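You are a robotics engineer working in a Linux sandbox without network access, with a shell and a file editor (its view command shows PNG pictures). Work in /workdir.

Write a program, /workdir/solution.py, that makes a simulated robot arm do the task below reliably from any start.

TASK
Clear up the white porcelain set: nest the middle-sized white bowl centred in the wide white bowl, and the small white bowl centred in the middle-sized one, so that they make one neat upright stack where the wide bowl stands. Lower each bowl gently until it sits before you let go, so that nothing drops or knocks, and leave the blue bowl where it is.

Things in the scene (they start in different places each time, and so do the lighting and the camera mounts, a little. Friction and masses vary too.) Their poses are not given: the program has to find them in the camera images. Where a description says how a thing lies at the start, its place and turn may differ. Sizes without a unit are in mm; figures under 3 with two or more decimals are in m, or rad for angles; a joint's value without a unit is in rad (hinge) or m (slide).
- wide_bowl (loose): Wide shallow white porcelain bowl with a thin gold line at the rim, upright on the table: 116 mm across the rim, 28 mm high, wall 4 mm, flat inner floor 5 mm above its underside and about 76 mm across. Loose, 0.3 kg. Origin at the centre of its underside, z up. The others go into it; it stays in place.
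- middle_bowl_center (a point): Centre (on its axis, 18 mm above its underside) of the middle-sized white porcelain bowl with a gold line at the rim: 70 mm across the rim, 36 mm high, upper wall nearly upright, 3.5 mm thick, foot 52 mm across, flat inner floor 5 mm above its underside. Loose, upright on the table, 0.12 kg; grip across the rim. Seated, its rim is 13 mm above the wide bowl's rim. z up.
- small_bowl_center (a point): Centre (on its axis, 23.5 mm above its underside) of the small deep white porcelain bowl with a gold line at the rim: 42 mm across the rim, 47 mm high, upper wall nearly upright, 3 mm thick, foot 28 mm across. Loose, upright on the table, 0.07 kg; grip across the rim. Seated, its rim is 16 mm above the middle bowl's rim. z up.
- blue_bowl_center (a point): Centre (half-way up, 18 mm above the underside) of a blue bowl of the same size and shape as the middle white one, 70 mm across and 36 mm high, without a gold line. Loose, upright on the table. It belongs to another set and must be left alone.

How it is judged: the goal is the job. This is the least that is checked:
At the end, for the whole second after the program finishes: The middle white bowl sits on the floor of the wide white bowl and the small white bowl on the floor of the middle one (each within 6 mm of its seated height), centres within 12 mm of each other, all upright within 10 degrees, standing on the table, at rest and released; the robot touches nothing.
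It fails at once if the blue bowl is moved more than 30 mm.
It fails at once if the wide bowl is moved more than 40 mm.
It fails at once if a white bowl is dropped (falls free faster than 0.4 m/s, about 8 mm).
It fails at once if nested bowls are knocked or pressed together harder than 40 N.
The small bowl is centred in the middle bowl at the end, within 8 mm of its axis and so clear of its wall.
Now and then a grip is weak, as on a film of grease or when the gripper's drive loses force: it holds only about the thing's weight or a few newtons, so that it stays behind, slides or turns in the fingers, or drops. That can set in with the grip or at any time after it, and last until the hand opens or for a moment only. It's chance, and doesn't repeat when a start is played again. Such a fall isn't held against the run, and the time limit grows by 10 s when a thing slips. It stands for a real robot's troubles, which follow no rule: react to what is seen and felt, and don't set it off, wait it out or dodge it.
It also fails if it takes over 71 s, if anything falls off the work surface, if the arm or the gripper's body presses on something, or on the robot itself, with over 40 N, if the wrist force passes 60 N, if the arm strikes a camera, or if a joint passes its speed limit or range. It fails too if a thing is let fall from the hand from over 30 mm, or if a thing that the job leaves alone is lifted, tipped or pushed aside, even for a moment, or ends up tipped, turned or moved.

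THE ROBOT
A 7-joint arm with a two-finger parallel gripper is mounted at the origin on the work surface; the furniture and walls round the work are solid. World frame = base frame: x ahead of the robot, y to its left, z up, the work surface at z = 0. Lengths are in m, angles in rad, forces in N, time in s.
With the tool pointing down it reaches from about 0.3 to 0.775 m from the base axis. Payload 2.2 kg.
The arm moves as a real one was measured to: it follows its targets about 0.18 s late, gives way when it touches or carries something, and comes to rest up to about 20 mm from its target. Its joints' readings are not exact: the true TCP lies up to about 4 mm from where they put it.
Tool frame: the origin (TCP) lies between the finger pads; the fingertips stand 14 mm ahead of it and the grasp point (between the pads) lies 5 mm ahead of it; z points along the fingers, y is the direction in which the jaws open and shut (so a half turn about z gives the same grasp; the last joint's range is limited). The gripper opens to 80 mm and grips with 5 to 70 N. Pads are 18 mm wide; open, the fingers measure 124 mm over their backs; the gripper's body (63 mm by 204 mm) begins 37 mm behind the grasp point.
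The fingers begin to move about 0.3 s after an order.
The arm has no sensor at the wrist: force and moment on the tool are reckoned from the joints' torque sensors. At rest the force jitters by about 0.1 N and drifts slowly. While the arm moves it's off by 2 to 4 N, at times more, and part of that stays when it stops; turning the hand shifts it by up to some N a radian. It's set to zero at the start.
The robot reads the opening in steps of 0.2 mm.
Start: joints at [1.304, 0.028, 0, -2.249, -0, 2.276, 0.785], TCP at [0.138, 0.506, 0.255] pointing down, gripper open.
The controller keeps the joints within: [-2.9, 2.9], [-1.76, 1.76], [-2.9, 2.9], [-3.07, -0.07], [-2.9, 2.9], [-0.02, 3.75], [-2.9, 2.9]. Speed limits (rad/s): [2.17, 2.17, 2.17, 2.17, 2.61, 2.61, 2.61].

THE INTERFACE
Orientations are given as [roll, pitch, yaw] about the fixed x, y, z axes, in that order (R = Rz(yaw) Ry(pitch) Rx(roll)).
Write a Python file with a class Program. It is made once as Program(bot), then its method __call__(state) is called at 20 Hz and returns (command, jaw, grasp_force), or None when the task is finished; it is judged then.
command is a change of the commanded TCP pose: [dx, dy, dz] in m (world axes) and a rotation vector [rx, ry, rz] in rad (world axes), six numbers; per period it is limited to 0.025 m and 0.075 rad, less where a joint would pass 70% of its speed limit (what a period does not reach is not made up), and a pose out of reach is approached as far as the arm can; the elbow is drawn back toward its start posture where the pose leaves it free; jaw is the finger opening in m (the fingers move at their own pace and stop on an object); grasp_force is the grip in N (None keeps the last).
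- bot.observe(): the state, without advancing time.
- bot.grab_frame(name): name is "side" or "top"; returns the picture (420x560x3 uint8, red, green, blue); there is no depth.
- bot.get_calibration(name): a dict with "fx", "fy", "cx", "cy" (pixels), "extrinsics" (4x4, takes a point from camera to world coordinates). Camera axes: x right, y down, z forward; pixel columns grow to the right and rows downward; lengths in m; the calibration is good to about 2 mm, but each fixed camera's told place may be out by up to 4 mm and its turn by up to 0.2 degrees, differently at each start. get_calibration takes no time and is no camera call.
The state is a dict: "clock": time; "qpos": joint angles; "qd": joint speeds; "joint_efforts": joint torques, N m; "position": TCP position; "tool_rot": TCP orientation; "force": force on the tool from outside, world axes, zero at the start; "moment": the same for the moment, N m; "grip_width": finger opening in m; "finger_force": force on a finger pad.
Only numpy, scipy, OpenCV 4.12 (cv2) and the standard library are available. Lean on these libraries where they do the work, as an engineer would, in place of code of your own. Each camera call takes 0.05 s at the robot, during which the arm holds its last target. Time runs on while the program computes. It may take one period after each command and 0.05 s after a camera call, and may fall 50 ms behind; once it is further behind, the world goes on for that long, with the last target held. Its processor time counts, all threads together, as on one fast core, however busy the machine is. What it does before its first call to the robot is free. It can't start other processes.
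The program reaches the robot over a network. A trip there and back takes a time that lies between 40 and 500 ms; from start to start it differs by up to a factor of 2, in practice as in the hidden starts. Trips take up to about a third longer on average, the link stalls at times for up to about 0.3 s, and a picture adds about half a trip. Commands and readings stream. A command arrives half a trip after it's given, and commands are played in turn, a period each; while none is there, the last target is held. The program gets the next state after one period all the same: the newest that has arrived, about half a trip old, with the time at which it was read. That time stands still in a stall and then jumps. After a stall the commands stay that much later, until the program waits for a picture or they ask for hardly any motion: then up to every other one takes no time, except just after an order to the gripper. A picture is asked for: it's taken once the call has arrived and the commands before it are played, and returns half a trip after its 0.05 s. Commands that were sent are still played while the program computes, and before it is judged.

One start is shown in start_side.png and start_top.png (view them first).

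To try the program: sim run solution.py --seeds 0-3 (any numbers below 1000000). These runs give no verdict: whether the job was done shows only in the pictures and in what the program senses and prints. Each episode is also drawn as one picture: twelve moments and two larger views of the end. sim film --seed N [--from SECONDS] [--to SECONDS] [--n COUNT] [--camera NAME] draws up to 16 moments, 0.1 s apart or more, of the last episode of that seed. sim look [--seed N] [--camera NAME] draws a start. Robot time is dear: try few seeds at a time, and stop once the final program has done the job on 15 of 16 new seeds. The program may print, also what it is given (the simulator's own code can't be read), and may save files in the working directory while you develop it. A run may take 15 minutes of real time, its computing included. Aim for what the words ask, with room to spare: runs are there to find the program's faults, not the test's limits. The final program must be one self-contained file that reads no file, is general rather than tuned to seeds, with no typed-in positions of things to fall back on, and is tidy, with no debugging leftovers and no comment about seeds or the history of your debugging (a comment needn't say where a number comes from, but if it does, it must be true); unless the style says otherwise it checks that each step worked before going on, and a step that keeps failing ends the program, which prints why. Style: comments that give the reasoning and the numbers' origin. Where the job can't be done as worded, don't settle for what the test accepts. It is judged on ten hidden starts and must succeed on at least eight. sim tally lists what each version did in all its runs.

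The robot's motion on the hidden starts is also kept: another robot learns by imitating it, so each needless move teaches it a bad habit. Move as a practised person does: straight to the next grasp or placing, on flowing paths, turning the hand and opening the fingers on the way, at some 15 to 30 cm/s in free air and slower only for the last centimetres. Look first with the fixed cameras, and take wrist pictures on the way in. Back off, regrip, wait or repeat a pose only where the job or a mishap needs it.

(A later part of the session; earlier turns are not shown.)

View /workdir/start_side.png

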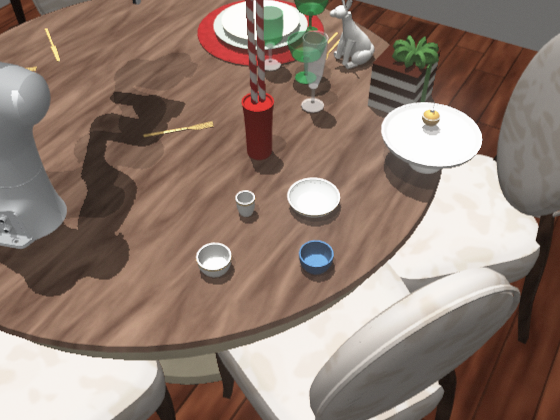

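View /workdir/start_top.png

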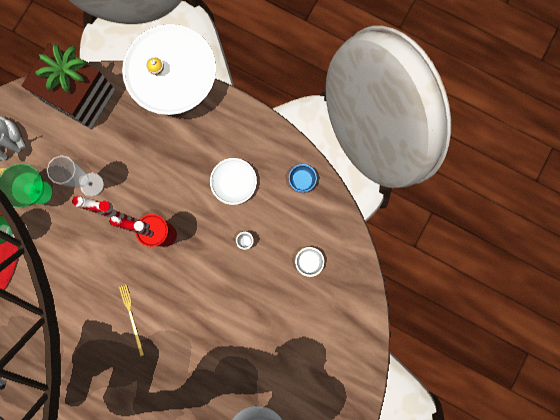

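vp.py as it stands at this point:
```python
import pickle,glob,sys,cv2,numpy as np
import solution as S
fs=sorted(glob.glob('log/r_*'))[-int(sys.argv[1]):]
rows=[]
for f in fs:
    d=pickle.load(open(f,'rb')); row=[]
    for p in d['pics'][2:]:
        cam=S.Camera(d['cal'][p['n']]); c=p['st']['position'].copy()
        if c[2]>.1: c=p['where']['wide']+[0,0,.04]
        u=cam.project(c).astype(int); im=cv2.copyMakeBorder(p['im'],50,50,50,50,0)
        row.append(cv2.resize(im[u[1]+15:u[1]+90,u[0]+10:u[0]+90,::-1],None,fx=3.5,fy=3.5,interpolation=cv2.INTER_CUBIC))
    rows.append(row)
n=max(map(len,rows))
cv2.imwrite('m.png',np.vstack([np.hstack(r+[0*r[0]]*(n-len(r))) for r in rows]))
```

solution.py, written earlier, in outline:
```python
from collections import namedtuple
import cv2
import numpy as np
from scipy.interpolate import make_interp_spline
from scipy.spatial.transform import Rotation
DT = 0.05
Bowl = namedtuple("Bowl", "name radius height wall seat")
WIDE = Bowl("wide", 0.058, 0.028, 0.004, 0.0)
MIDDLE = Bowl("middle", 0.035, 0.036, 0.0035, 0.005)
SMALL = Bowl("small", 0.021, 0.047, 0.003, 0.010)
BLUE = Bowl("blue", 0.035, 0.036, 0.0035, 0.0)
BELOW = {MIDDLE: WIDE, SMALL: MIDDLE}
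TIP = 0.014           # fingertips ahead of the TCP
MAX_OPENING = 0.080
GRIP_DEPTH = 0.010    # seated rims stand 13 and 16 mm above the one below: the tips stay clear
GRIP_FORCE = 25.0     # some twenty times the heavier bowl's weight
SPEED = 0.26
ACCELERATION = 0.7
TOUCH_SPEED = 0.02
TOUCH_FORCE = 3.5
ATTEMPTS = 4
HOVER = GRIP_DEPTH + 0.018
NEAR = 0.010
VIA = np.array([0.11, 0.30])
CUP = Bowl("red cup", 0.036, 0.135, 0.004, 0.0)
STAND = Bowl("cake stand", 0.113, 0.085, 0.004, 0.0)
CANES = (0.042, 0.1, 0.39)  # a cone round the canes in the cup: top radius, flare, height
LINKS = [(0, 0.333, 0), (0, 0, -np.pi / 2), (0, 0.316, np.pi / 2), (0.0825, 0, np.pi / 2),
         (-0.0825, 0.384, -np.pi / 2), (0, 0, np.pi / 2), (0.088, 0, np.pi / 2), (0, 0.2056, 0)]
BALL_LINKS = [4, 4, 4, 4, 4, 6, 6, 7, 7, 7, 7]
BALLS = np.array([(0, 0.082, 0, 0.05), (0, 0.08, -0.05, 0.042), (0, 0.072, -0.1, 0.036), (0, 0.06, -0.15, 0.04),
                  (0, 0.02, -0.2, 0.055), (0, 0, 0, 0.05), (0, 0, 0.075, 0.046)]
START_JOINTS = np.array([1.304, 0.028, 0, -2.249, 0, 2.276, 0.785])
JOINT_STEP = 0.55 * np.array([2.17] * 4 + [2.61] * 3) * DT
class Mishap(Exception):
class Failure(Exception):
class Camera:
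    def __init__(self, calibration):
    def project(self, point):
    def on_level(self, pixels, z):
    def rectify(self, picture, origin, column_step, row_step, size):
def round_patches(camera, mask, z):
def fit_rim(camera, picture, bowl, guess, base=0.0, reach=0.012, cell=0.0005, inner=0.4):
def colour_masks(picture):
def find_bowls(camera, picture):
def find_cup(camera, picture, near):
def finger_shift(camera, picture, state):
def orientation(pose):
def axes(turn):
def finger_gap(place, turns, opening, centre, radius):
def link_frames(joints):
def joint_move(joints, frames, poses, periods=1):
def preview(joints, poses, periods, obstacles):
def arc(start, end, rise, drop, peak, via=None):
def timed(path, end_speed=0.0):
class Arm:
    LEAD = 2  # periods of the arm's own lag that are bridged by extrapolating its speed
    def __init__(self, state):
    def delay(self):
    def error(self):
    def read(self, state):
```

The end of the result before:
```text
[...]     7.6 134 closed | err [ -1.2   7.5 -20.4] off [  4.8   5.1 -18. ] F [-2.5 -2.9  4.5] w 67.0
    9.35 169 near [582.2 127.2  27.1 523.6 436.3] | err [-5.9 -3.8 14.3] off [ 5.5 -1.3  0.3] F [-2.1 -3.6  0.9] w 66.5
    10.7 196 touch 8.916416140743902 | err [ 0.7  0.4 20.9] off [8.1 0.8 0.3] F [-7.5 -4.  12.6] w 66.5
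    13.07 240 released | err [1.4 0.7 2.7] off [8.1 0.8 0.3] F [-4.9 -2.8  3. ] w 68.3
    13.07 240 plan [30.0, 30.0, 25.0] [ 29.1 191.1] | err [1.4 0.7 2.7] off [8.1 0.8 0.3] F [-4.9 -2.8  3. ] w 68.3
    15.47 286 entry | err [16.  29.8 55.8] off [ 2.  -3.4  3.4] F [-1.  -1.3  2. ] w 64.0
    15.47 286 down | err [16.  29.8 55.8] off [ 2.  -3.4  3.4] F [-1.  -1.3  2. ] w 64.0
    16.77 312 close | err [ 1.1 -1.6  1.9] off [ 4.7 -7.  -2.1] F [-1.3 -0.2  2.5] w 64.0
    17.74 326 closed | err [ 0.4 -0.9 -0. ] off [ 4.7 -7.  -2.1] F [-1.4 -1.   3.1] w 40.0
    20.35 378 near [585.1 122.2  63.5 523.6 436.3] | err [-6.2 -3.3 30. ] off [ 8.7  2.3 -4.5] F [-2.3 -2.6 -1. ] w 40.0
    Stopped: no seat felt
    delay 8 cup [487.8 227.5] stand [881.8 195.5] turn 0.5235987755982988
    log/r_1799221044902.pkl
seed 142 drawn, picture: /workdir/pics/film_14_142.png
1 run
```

```bash
cd /workdir; python3 vp.py 2; cat > lg.py <<'E'
import pickle,glob,sys,numpy as np
np.set_printoptions(precision=1,suppress=True,linewidth=200)
f=sys.argv[1]; f=sorted(glob.glob('log/r_*'))[int(f)] if f[0]=='-' else f
d=pickle.load(open(f,'rb'))
for i,(st,p,o,j) in enumerate(d['L']):
    if int(sys.argv[2])<=i<int(sys.argv[3]) and i%int((sys.argv+[1])[4])==0: print(i,round(st['clock'],2),p[:3]*1e3,st['position']*1e3,'off',o*1e3,'F',st['force'],round(j*1e3,1),round(st['grip_width']*1e3,1),round(st['finger_force'],1))
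E
python3 lg.py -2 66 165; python3 lg.py -1 85 135 2
```

View /workdir/m.png

View /workdir/pics/film_14_142.png

```text
66 3.75 [498.8  74.9  70.4] [481.9  64.9  87.6] off [ 0.5  0.2 -1.4] F [-0.7 -0.9  1.4] 80.0 79.9 0.0
67 3.79 [498.8  74.9  70.2] [484.3  67.8  83.3] off [ 0.7  0.1 -1.2] F [-0.1 -0.9  1.9] 80.0 79.9 0.0
68 3.83 [498.8  74.9  70.2] [486.3  70.3  79.6] off [ 0.9  0.  -0.9] F [-0.8  0.1  2. ] 80.0 79.9 0.0
69 3.9 [498.8  74.9  70.2] [488.7  73.6  74.7] off [ 1.2 -0.2 -0.5] F [ 0.2 -0.2  2.1] 80.0 79.9 0.0
70 3.94 [498.8  74.9  70.2] [489.6  75.1  72.4] off [ 1.6 -0.4 -0.2] F [0.1 0.  2.1] 80.0 79.9 0.0
71 3.99 [498.8  74.9  70.2] [490.4  76.3  70.3] off [ 2.2 -0.7  0.2] F [ 0.2 -0.2  2. ] 80.0 79.9 0.0
72 4.05 [498.8  74.9  70.2] [491.1  76.9  68.8] off [ 3.2 -1.2  0.5] F [ 0.8 -1.1  1.7] 80.0 79.9 0.0
73 4.08 [498.7  74.3  69.7] [491.4  77.1  68.4] off [ 3.8 -1.4  1.6] F [ 0.5 -0.7  2.4] 80.0 79.9 0.0
74 4.33 [498.5  72.4  67.9] [495.   75.   66.9] off [ 4.1 -1.1  2.2] F [ 1.1 -0.1  2.1] 80.0 79.9 0.0
75 4.38 [498.   69.4  65.1] [495.6  74.5  66.9] off [ 4.3 -0.8  2.6] F [ 1.3 -0.   2.4] 80.0 79.9 0.0
76 4.42 [497.6  66.6  62.5] [496.1  74.1  66.9] off [ 4.4 -0.6  2.9] F [1.4 0.2 2.6] 80.0 79.9 0.0
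77 4.47 [497.3  64.5  60.4] [496.4  74.   67. ] off [ 4.5 -0.5  3.1] F [1.6 0.5 2.7] 80.0 79.9 0.0
78 4.53 [497.3  64.4  57.8] [496.7  74.   66.8] off [ 4.6 -0.6  3.2] F [1.2 0.9 3.1] 80.0 79.9 0.0
79 4.58 [497.3  64.4  55.2] [496.9  73.8  66.4] off [ 4.6 -0.8  3.3] F [1.6 1.4 3.6] 80.0 79.9 0.0
80 4.63 [497.3  64.4  52.6] [497.   73.1  65.6] off [ 4.7 -1.   3.3] F [1.7 1.3 3.2] 80.0 79.9 0.0
81 4.68 [497.3  64.4  50. ] [497.2  71.9  64.7] off [ 4.6 -1.2  3.2] F [1.8 0.9 3.4] 80.0 79.9 0.0
82 4.73 [497.3  64.3  47.4] [497.3  70.3  63.9] off [ 4.6 -1.3  3. ] F [2.7 1.2 3.2] 80.0 79.9 0.0
83 4.78 [497.3  64.3  44.8] [497.4  69.   63.1] off [ 4.6 -1.4  2.7] F [3.1 1.  2.3] 80.0 79.9 0.0
84 4.83 [497.3  64.3  42.2] [497.6  67.6  62.2] off [ 4.5 -1.3  2.3] F [2.8 1.3 2.4] 80.0 79.9 0.0
85 4.88 [497.3  64.3  42.2] [497.6  66.5  61. ] off [ 4.5 -1.3  1.9] F [3.2 0.7 2.8] 80.0 79.9 0.0
86 4.93 [497.3  64.3  42.2] [497.6  65.6  59.2] off [ 4.5 -1.2  1.5] F [2.8 0.5 2.9] 80.0 79.9 0.0
87 4.98 [497.3  64.3  42.2] [497.4  65.1  57.2] off [ 4.6 -1.2  1.2] F [3.1 0.3 2.9] 80.0 79.9 0.0
88 5.03 [497.3  64.3  42.2] [497.1  64.9  55.2] off [ 4.8 -1.3  0.8] F [3.1 0.8 2.3] 80.0 79.9 0.0
89 5.08 [497.3  64.3  42.2] [496.6  64.9  52.6] off [ 5.2 -1.4  0.6] F [2.9 0.3 2.3] 80.0 79.9 0.0
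90 5.12 [497.3  64.3  42.2] [496.   64.9  50. ] off [ 5.6 -1.6  0.5] F [ 2.7 -0.1  1.6] 80.0 79.9 0.0
91 5.18 [497.3  64.3  42.2] [495.3  65.1  47.4] off [ 6.1 -1.7  0.5] F [ 2.6 -0.2  1.7] 80.0 79.9 0.0
92 5.23 [497.3  64.3  42.2] [494.9  65.3  45.7] off [ 6.5 -1.9  0.6] F [ 2.  -0.4  2.2] 80.0 79.9 0.0
93 5.28 [497.3  64.3  42.2] [494.7  65.4  44.8] off [ 6.9 -2.1  0.6] F [ 1.9 -0.4  2.1] 80.0 79.9 0.0
94 5.33 [497.3  64.3  42.2] [494.6  65.5  44. ] off [ 6.9 -2.1  0.6] F [ 1.7 -0.2  2.1] 55.0 79.9 0.0
95 5.55 [497.3  64.3  42.2] [496.1  64.2  43.2] off [ 6.9 -2.1  0.6] F [0.4 0.4 2.1] 55.0 79.9 0.0
96 5.61 [497.3  64.3  42.2] [496.5  63.7  43.3] off [ 6.9 -2.1  0.6] F [0.3 0.6 1.8] 55.0 79.9 0.0
97 5.65 [497.3  64.3  42.2] [496.7  63.4  43.3] off [ 6.9 -2.1  0.6] F [0.2 0.7 2. ] 55.0 79.9 0.0
98 5.7 [497.3  64.3  42.2] [496.9  63.2  43.3] off [ 6.9 -2.1  0.6] F [0.3 0.5 2.1] 55.0 79.9 0.0
99 5.76 [497.3  64.3  42.2] [497.   63.3  43.2] off [ 6.9 -2.1  0.6] F [0.2 0.4 2.3] 55.0 79.9 0.0
100 5.81 [497.3  64.3  42.2] [497.1  63.5  43. ] off [ 6.9 -2.1  0.6] F [0.1 0.4 2.4] 55.0 79.9 0.0
101 5.86 [497.3  64.3  42.2] [497.2  63.8  42.8] off [ 6.9 -2.1  0.6] F [0.1 0.2 2.5] 55.0 79.9 0.0
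102 5.9 [497.3  64.3  42.2] [497.2  63.9  42.6] off [ 6.9 -2.1  0.6] F [-0.2  0.5  2.6] 55.0 79.7 0.0
103 5.95 [497.3  64.3  42.2] [497.3  63.9  42.4] off [ 6.9 -2.1  0.6] F [-0.1  0.5  2.6] 55.0 76.7 0.0
104 6.01 [497.3  64.3  42.2] [497.4  63.8  42.1] off [ 6.9 -2.1  0.6] F [-0.1  0.7  2.7] 55.0 71.5 0.0
105 6.05 [497.3  64.3  43.1] [497.5  63.7  42. ] off [ 6.7 -1.9  0.7] F [-1.5  0.7  6.3] 55.0 68.6 25.1
106 6.11 [497.3  64.3  45.7] [497.9  63.7  42. ] off [ 6.5 -1.8  0.8] F [-0.7  0.9  5.2] 55.0 68.6 25.1
107 6.15 [497.3  64.3  50.1] [498.1  63.7  42. ] off [ 6.2 -1.7  0.8] F [-0.9  0.9  5.8] 55.0 68.6 25.1
108 6.2 [497.6  64.3  54.9] [498.4  63.6  42. ] off [ 6.  -1.7  0.8] F [-0.8  0.7  5.9] 55.0 68.6 25.1
109 6.26 [499.4  64.6  59.5] [498.7  63.6  42. ] off [ 5.7 -1.6  0.8] F [-0.5  0.6  5.2] 55.0 68.6 25.1
110 6.31 [503.4  65.2  64.1] [498.8  63.6  42. ] off [ 5.5 -1.5  0.9] F [-0.   0.5  3.1] 55.0 68.6 25.1
111 6.36 [509.7  66.2  68.6] [498.9  63.5  42.1] off [ 5.3 -1.4  1. ] F [0.2 0.2 0.7] 55.0 68.6 25.1
112 6.41 [518.1  67.4  72.7] [498.9  63.4  42.4] off [ 5.2 -1.3  1.3] F [0.1 0.5 0.1] 55.0 68.6 25.1
113 6.46 [528.6  69.   76.4] [499.2  63.2  43.3] off [ 5.2 -1.2  1.6] F [-0.7  0.4 -0.7] 55.0 68.6 25.1
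114 6.51 [540.7  70.9  79.6] [500.   63.   45.1] off [ 5.2 -1.2  2. ] F [-1.2 -0.5 -1.4] 55.0 68.6 25.1
115 6.56 [553.2  72.8  82. ] [501.8  63.1  48. ] off [ 5.1 -1.1  2.3] F [-1.7 -0.6 -2. ] 55.0 68.6 25.1
116 6.61 [565.7  74.7  84. ] [505.2  63.5  51.9] off [ 5.1 -1.1  2.6] F [-2.5  0.2 -2.4] 55.0 68.6 25.1
117 6.65 [578.3  76.6  85.5] [509.3  64.1  55.8] off [ 5.1 -1.1  2.8] F [-2.2  0.3 -1.7] 55.0 68.6 25.1
118 6.71 [591.   78.6  86.6] [517.2  65.8  62.1] off [ 5.1 -1.1  2.9] F [-1.1 -1.1 -3.3] 55.0 68.6 25.1
119 6.74 [603.6  80.5  87.4] [522.7  67.1  65.9] off [ 5.1 -1.1  2.9] F [ 0.2 -0.1 -3.3] 55.0 68.6 25.1
120 6.81 [615.8  82.3  87.9] [535.3  70.   74.5] off [ 5.1 -1.1  2.7] F [ 0.4 -0.8 -1.8] 55.0 68.6 25.1
121 6.86 [627.1  84.1  88.1] [545.9  72.3  81.1] off [ 5.1 -1.1  2.1] F [-0.7  0.2 -1.1] 55.0 68.6 25.1
122 6.91 [637.5  85.6  88.1] [557.2  74.6  87. ] off [ 5.1 -1.1  1.4] F [-1.4  0.4 -2.1] 55.0 68.6 25.1
123 6.96 [647.1  87.1  87.8] [569.   76.6  91.9] off [ 5.1 -1.2  0.2] F [-1.6  0.4 -0.6] 55.0 68.6 25.1
124 6.99 [655.8  88.4  87.4] [576.9  77.9  94.3] off [ 5.1 -1.2 -1.1] F [-1.  -0.3  0.1] 55.0 68.6 25.1
125 7.05 [663.7  89.6  86.9] [590.8  80.1  97.2] off [ 5.1 -1.2 -2.6] F [-1.5 -0.8 -0. ] 55.0 68.6 25.1
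126 7.1 [670.7  90.7  86.1] [602.6  81.8  98.2] off [ 5.1 -1.2 -3.9] F [-2.1 -1.5 -0.6] 55.0 68.6 25.1
127 7.15 [676.8  91.6  85.3] [613.8  83.5  97.9] off [ 5.1 -1.2 -4.5] F [-0.7  0.1 -0. ] 55.0 68.6 25.1
128 7.2 [682.1  92.4  84.3] [624.5  85.   96.5] off [ 5.1 -1.2 -4.6] F [-3.3  0.4  0. ] 55.0 68.6 25.1
129 7.25 [686.4  93.1  83.2] [634.4  86.5  94.2] off [ 5.1 -1.2 -4.5] F [-3.1 -0.3  0. ] 55.0 68.6 25.1
130 7.31 [689.8  93.6  81.8] [645.   88.1  90.8] off [ 5.1 -1.2 -4. ] F [-1.8 -0.9 -0.3] 55.0 68.6 25.1
131 7.36 [692.   93.9  80.1] [653.3  89.3  87.5] off [ 5.2 -1.2 -3.4] F [-1.4  1.2 -1. ] 55.0 68.6 25.1
132 7.41 [692.4  94.   77.3] [660.8  90.5  84.2] off [ 5.2 -1.2 -2.5] F [-0.6  0.6 -0.6] 55.0 68.6 25.1
133 7.45 [692.4  94.   72.8] [666.4  91.3  81.6] off [ 5.2 -1.2 -1.7] F [-0.8  0.5 -1.8] 55.0 68.6 25.1
134 7.5 [692.4  94.   67.9] [672.4  92.2  78.7] off [ 5.2 -1.3 -0.8] F [-1.7  0.5 -1.8] 55.0 68.6 25.1
135 7.55 [692.4  94.   63.9] [677.6  92.9  76.4] off [ 5.3 -1.3  0.1] F [-2.  -0.8 -1.3] 55.0 68.6 25.1
136 7.6 [692.4  94.   60.7] [681.9  93.5  74.3] off [ 5.3 -1.3  0.5] F [-1.1 -0.5 -0.9] 55.0 68.6 25.1
137 7.65 [692.4  94.   58.4] [685.2  93.9  72.5] off [ 5.3 -1.3  0.7] F [-1.6 -0.8 -1.4] 55.0 68.6 25.1
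138 7.7 [692.4  94.   57. ] [687.4  94.1  70.5] off [ 5.3 -1.4  0.9] F [-0.9 -1.1 -1.7] 55.0 68.6 25.1
139 7.76 [692.4  94.   56. ] [688.6  94.2  67.6] off [ 5.5 -1.4  0.9] F [-0.9 -1.  -1. ] 55.0 68.6 25.1
140 7.81 [692.4  94.   55. ] [688.9  94.2  64.9] off [ 6.1 -1.4  0.9] F [-0.9 -0.3 -1.7] 55.0 68.6 25.1
141 7.86 [692.4  94.   54. ] [688.8  94.   62. ] off [ 6.8 -1.3  0.9] F [-0.6 -0.6 -1.2] 55.0 68.6 25.1
142 7.9 [692.4  94.   53. ] [688.6  93.9  59.6] off [ 7.5 -1.2  0.9] F [-0.4 -1.  -1.6] 55.0 68.6 25.1
143 7.95 [692.4  94.   52. ] [688.4  93.7  57.1] off [ 8.  -1.1  0.9] F [-0.3 -1.4 -1. ] 55.0 68.6 25.1
144 8.0 [692.4  94.   51. ] [688.2  93.6  55. ] off [ 8.5 -1.   0.9] F [ 0.2 -1.5 -0.9] 55.0 68.6 25.1
145 8.05 [692.4  94.   50. ] [688.3  93.5  53.4] off [ 8.9 -0.9  0.9] F [ 0.5 -0.8 -0.7] 55.0 68.6 25.1
146 8.11 [692.4  94.   49. ] [688.7  93.4  52.1] off [ 9.1 -0.9  0.9] F [ 0.1 -0.9 -0.1] 55.0 68.6 25.1
147 8.16 [692.4  94.   48. ] [689.2  93.5  51.3] off [ 9.2 -0.8  0.9] F [-0.3 -0.9 -0.1] 55.0 68.6 25.1
148 8.21 [692.4  94.   47. ] [689.8  93.6  50.7] off [ 9.2 -0.9  0.9] F [-0.3 -0.7 -0.4] 55.0 68.6 25.1
149 8.26 [692.4  94.   46. ] [690.3  93.8  50.1] off [ 9.3 -0.9  0.9] F [-0.7 -0.8 -0.5] 55.0 68.6 25.1
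150 8.3 [692.4  94.   45. ] [690.7  94.   49.6] off [ 9.3 -1.   0.9] F [-0.7 -0.7 -0.5] 55.0 68.6 25.1
151 8.36 [692.4  94.   44. ] [691.2  94.2  48.8] off [ 9.3 -1.1  0.9] F [-0.8 -1.  -0.4] 55.0 68.6 25.1
152 8.41 [692.4  94.   43. ] [691.5  94.3  48. ] off [ 9.4 -1.2  0.9] F [-0.3 -1.  -0.2] 55.0 68.6 25.1
153 8.46 [692.4  94.   43.8] [691.8  94.4  47.3] off [ 9.4 -1.2  0.9] F [-0.7 -1.4  4. ] 79.0 68.6 25.1
154 8.5 [692.4  94.   44.5] [692.3  94.5  47.4] off [ 9.4 -1.2  0.9] F [ 0.3 -1.3 -0.3] 79.0 68.6 25.1
155 8.56 [692.4  94.   45.3] [692.7  94.6  47.3] off [ 9.4 -1.2  0.9] F [-0.5 -1.4  0.8] 79.0 68.6 25.1
156 8.61 [692.4  94.   45.3] [693.   94.6  47.3] off [ 9.4 -1.2  0.9] F [-0.7 -1.5  1.8] 79.0 68.6 25.1
157 8.83 [692.4  94.   45.3] [693.4  94.5  47.3] off [ 9.4 -1.2  0.9] F [-0.5 -1.5  0.7] 79.0 68.6 25.1
158 8.88 [692.4  94.   45.3] [693.4  94.5  47.3] off [ 9.4 -1.2  0.9] F [-0.3 -1.5  0.1] 79.0 70.4 0.1
159 8.93 [692.4  94.   45.3] [693.4  94.4  47.2] off [ 9.4 -1.2  0.9] F [ 0.1 -1.5 -0. ] 79.0 74.0 0.0
160 8.97 [692.4  94.   45.3] [693.4  94.3  47. ] off [ 9.4 -1.2  0.9] F [ 0.2 -1.4 -0.1] 79.0 77.0 0.0
161 9.03 [692.4  94.   46.2] [693.4  94.3  46.7] off [ 9.1 -1.2  0.7] F [ 0.  -1.6  0. ] 79.0 78.3 0.0
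162 9.07 [692.4  94.   48.8] [693.3  94.3  46.5] off [ 8.9 -1.3  0.6] F [ 0.1 -1.2  0.1] 79.0 78.8 0.0
163 9.12 [692.4  94.   53.1] [693.3  94.4  46.3] off [ 8.8 -1.4  0.5] F [ 0.2 -1.4  0.1] 79.0 79.0 0.0
164 9.18 [692.4  94.   58.4] [693.3  94.4  46.1] off [ 8.7 -1.5  0.5] F [ 0.2 -1.6  0.1] 79.0 79.0 0.0
86 5.03 [501.8 -53.1  54.8] [499.8 -51.4  64.8] off [ 4.7 -2.4  6.3] F [-3.1 -4.5  2.5] 80.0 79.9 0.0
88 5.12 [501.8 -53.1  49.9] [498.7 -49.7  65.9] off [ 5.8 -3.6  5.2] F [-2.4 -4.3  2.1] 80.0 79.9 0.0
90 5.22 [501.8 -53.1  45. ] [499.2 -50.7  65.9] off [ 5.9 -3.4  4.2] F [-2.1 -3.7  2.5] 80.0 79.9 0.0
92 5.33 [501.8 -53.1  42.5] [500.3 -53.1  62.9] off [ 5.9 -2.6  3.3] F [-2.7 -3.1  4. ] 80.0 79.9 0.0
94 5.42 [501.8 -53.1  42.5] [500.1 -54.2  58.5] off [ 6.5 -2.2  2.6] F [-2.2 -3.4  3.5] 80.0 79.9 0.0
96 5.53 [501.8 -53.1  42.5] [499.3 -54.1  52.4] off [ 7.4 -2.2  2.2] F [-3.2 -4.5  9.4] 80.0 79.9 3.6
98 5.62 [501.8 -53.1  42.5] [499.9 -55.2  51.3] off [ 7.5 -1.1  1.2] F [-5.4 -3.8 10.1] 80.0 79.9 3.8
100 5.72 [501.8 -53.1  42.5] [501.1 -55.1  51.4] off [ 7.  -0.8 -1.1] F [-5.9 -3.9  9.9] 80.0 79.9 4.0
102 5.82 [501.8 -53.1  42.5] [502.3 -54.7  51.4] off [ 6.7 -0.7 -3.5] F [-6.2 -4.5 10.2] 80.0 79.9 4.4
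104 5.92 [501.8 -53.1  42.5] [502.7 -54.6  51.1] off [ 6.4 -0.3 -4.6] F [-6.6 -5.  12.3] 80.0 80.1 5.3
106 6.03 [501.8 -53.1  42.5] [502.6 -55.1  50.7] off [ 6.3  0.4 -5.9] F [-6.5 -5.2 13.7] 80.0 80.1 6.1
108 6.11 [501.8 -53.1  42.5] [502.4 -55.7  50.4] off [ 6.3  1.3 -7.4] F [-6.4 -5.1 14. ] 80.0 80.1 6.3
110 6.22 [501.8 -53.1  42.5] [502.1 -56.2  50.1] off [ 6.3  2.2 -9.1] F [-6.4 -5.5 14.4] 80.0 80.1 6.6
112 6.32 [501.8 -53.1  42.5] [502.  -56.5  49.9] off [  6.3   3.  -10.8] F [-6.6 -6.1 15. ] 80.0 80.1 7.1
114 6.42 [501.8 -53.1  42.5] [502.  -56.4  49.7] off [  6.2   3.8 -12.4] F [-6.8 -6.7 16.2] 80.0 80.1 7.6
116 6.53 [501.8 -53.1  42.5] [502.1 -56.2  49.7] off [  6.1   4.4 -14. ] F [-7.1 -7.  17.3] 80.0 80.1 8.2
118 6.62 [501.8 -53.1  42.5] [502.3 -55.9  49.7] off [  5.9   5.  -15.6] F [-7.1 -7.2 18.3] 80.0 80.1 8.7
120 6.72 [501.8 -53.1  42.5] [502.5 -55.6  49.7] off [  5.7   5.5 -17.3] F [-7.3 -7.4 19.1] 80.0 80.1 9.1
122 6.82 [501.8 -53.1  42.5] [503.5 -54.2  48.2] off [  4.8   5.1 -18. ] F [-4.1 -4.7  2.8] 80.0 80.1 0.0
124 7.09 [501.8 -53.1  42.5] [501.5 -44.8  25.3] off [  4.8   5.1 -18. ] F [-2.1 -4.7  2.7] 55.0 79.9 0.1
126 7.2 [501.8 -53.1  42.5] [500.7 -44.4  22.7] off [  4.8   5.1 -18. ] F [-2.7 -3.5  2.7] 55.0 79.9 0.0
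128 7.3 [501.8 -53.1  42.5] [500.8 -44.6  22.6] off [  4.8   5.1 -18. ] F [-2.5 -3.6  3.1] 55.0 79.9 0.0
130 7.4 [501.8 -53.1  42.5] [500.8 -44.9  22.5] off [  4.8   5.1 -18. ] F [-2.8 -3.3  3. ] 55.0 79.9 0.0
132 7.49 [501.8 -53.1  42.5] [500.7 -45.1  22.3] off [  4.8   5.1 -18. ] F [-3.1 -3.2  3.2] 55.0 76.7 0.1
134 7.6 [501.8 -53.1  43.4] [500.6 -45.6  22.1] off [  5.1   3.3 -12.9] F [-2.5 -2.9  4.5] 55.0 67.0 21.8
```

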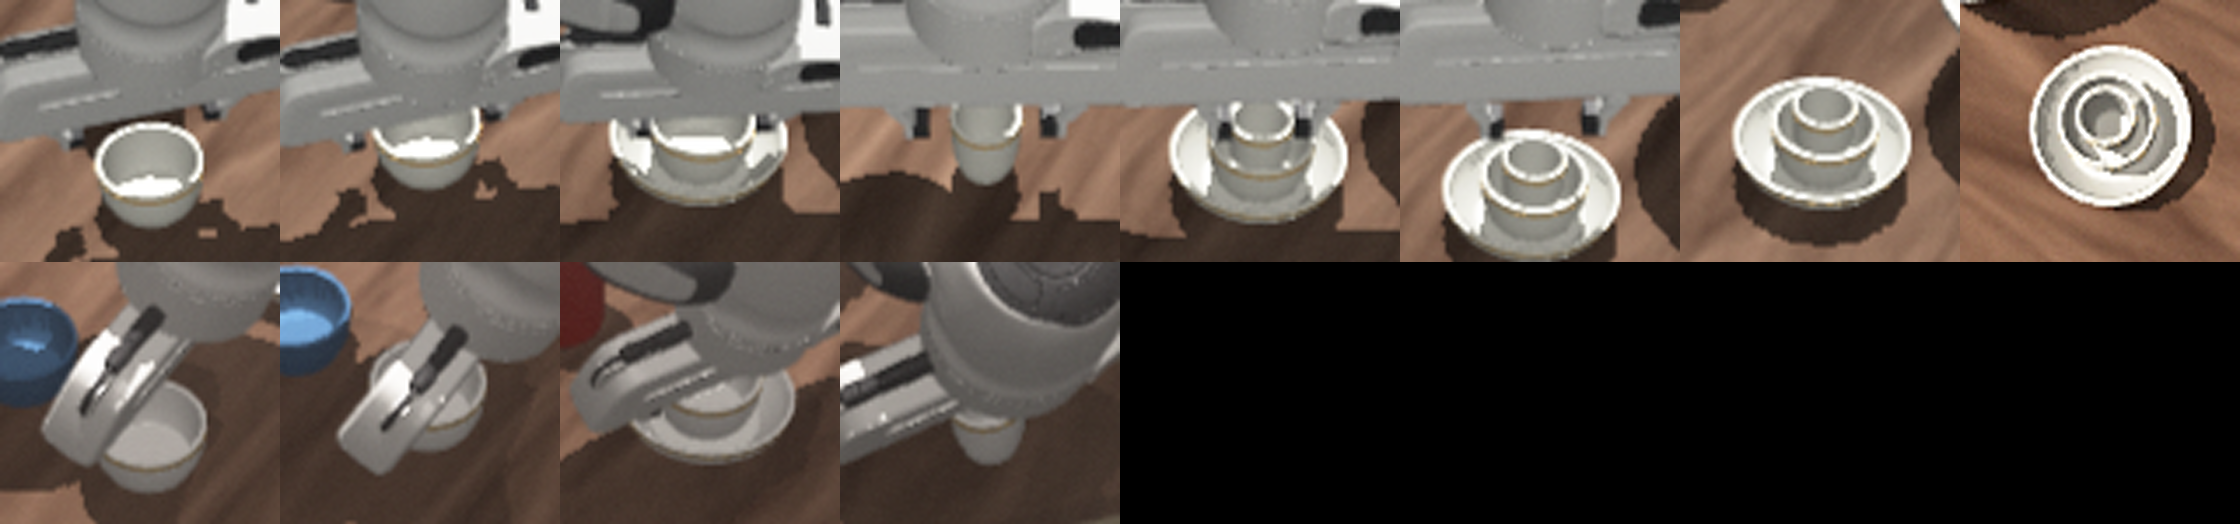

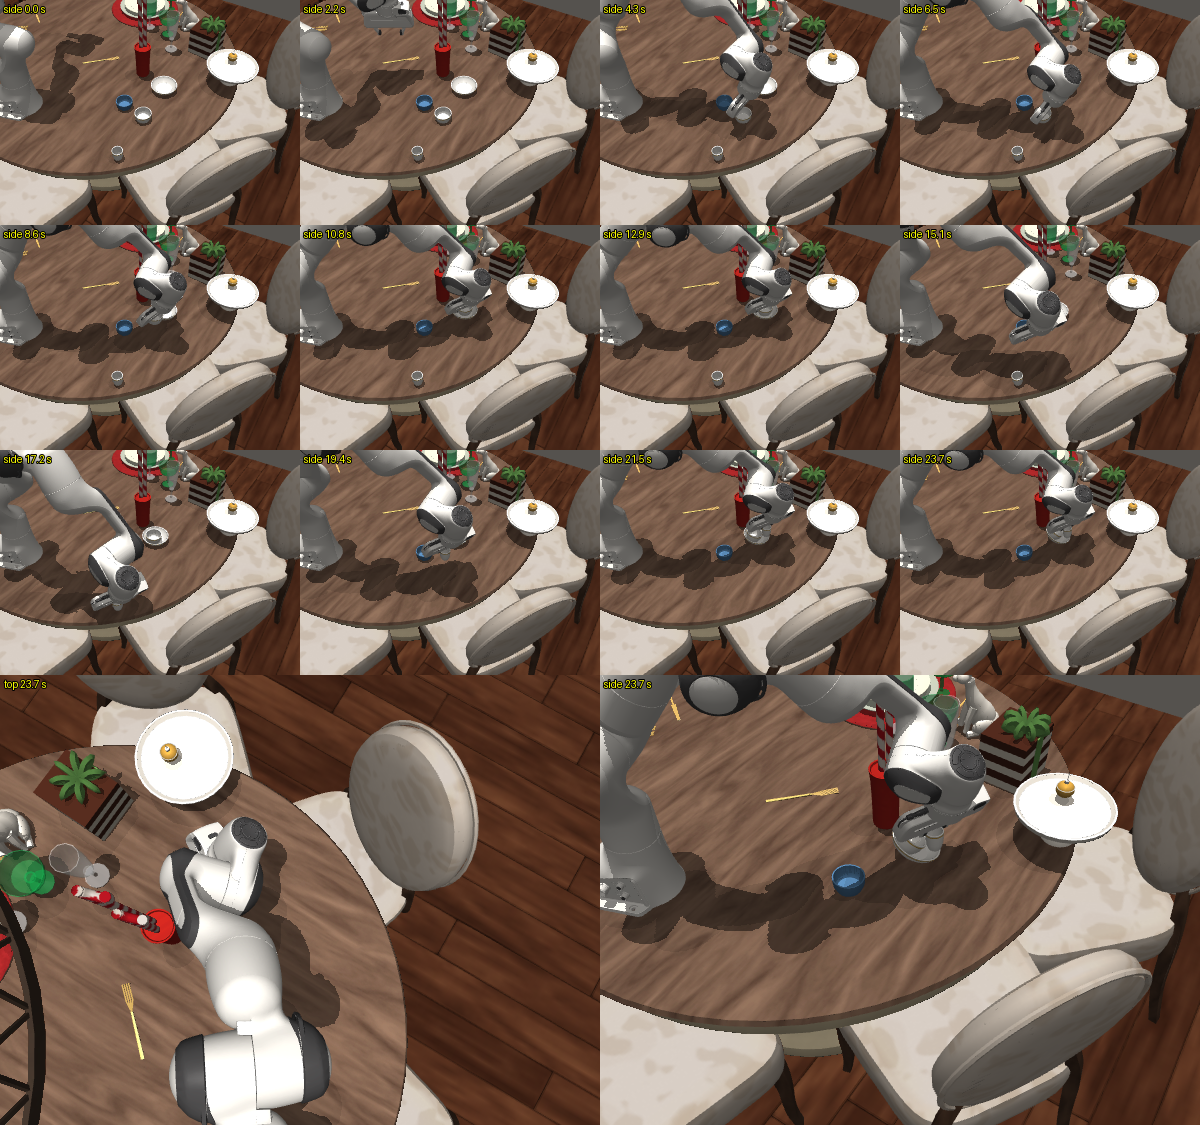

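```bash
cd /workdir; cat > gold.py <<'E'
import pickle,glob,sys
from solution import *
np.set_printoptions(precision=1,suppress=True,linewidth=200)
d=pickle.load(open(sorted(glob.glob('log/r_*'))[-2],'rb'))
S=Camera(d['cal']['side']); T=Camera(d['cal']['top'])
w=d['pics'][-1]['where']['wide'][:2]
top0=find_bowls(T,d['pics'][0]['im']); t2s=w-top0[WIDE]
print('top truth',[((fit_rim(T,d['pics'][-1]['im'],b,w-t2s,b.seat)[0]+t2s-w)*1e3) for b in (WIDE,MIDDLE,SMALL)])
ims=[]
for k in (4,6,7,8):
    im=d['pics'][k]['im'].astype(np.float32)
    g=np.clip((im[...,1]-im[...,2])/(im[...,1]+10),0,.25)*500
    u=S.project(np.r_[w,.04]).astype(int); ims.append(cv2.resize(g[u[1]-35:u[1]+35,u[0]-35:u[0]+35]*2,None,fx=6,fy=6))
    g=np.dstack([g]*3)
    for dz in (.001,.002,.003):
        print(k,dz,[((fit_rim(S,g,b._replace(wall=0,height=b.height-dz),w,b.seat,inner=.5)[0]-w)*1e3) for b in (WIDE,MIDDLE,SMALL)])
    print('  ridge',[(lambda r:((r[0]-w)*1e3,round(r[1])))(fit_rim(S,im,b,w,b.seat)) for b in (WIDE,MIDDLE,SMALL)])
cv2.imwrite('m.png',np.hstack(ims))
E
python3 gold.py
```

View /workdir/m.png

```text
top truth [array([0., 0.]), array([2. , 1.5]), array([1., 0.])]
4 0.001 [array([ 0. , -1.5]), array([ 1. , -0.5]), array([ 8.5, -9.5])]
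4 0.002 [array([ 0. , -0.5]), array([1. , 0.5]), array([ 8.5, -8. ])]
4 0.003 [array([0. , 0.5]), array([1. , 1.5]), array([ 9., -7.])]
  ridge [(array([-0.5,  0. ]), 9), (array([1. , 3.5]), 1), (array([ 12., -12.]), -1)]
6 0.001 [array([ 0. , -1.5]), array([ 1., -1.]), array([-0.5, -2.5])]
6 0.002 [array([ 0.5, -0.5]), array([1., 0.]), array([ 0. , -1.5])]
6 0.003 [array([0.5, 0.5]), array([1., 1.]), array([0., 0.])]
  ridge [(array([-0.5,  1. ]), 43), (array([3., 2.]), -10), (array([0. , 1.5]), 59)]
7 0.001 [array([ 0. , -1.5]), array([ 0.5, -1. ]), array([-0.5, -2.5])]
7 0.002 [array([ 0., -1.]), array([1., 0.]), array([ 0., -1.])]
7 0.003 [array([0., 0.]), array([1., 1.]), array([0., 0.])]
  ridge [(array([-0.5,  1. ]), 117), (array([1., 2.]), 41), (array([0., 1.]), 27)]
8 0.001 [array([-0.5, -2. ]), array([ 0.5, -1. ]), array([-0.5, -2.5])]
8 0.002 [array([ 0., -1.]), array([1., 0.]), array([ 0. , -1.5])]
8 0.003 [array([0., 0.]), array([1., 1.]), array([0., 0.])]
  ridge [(array([-0.5,  0.5]), 146), (array([1., 2.]), 42), (array([0., 1.]), 27)]
[ WARN:0@1.445] global loadsave.cpp:1063 imwrite_ Unsupported depth image for selected encoder is fallbacked to CV_8U.
```

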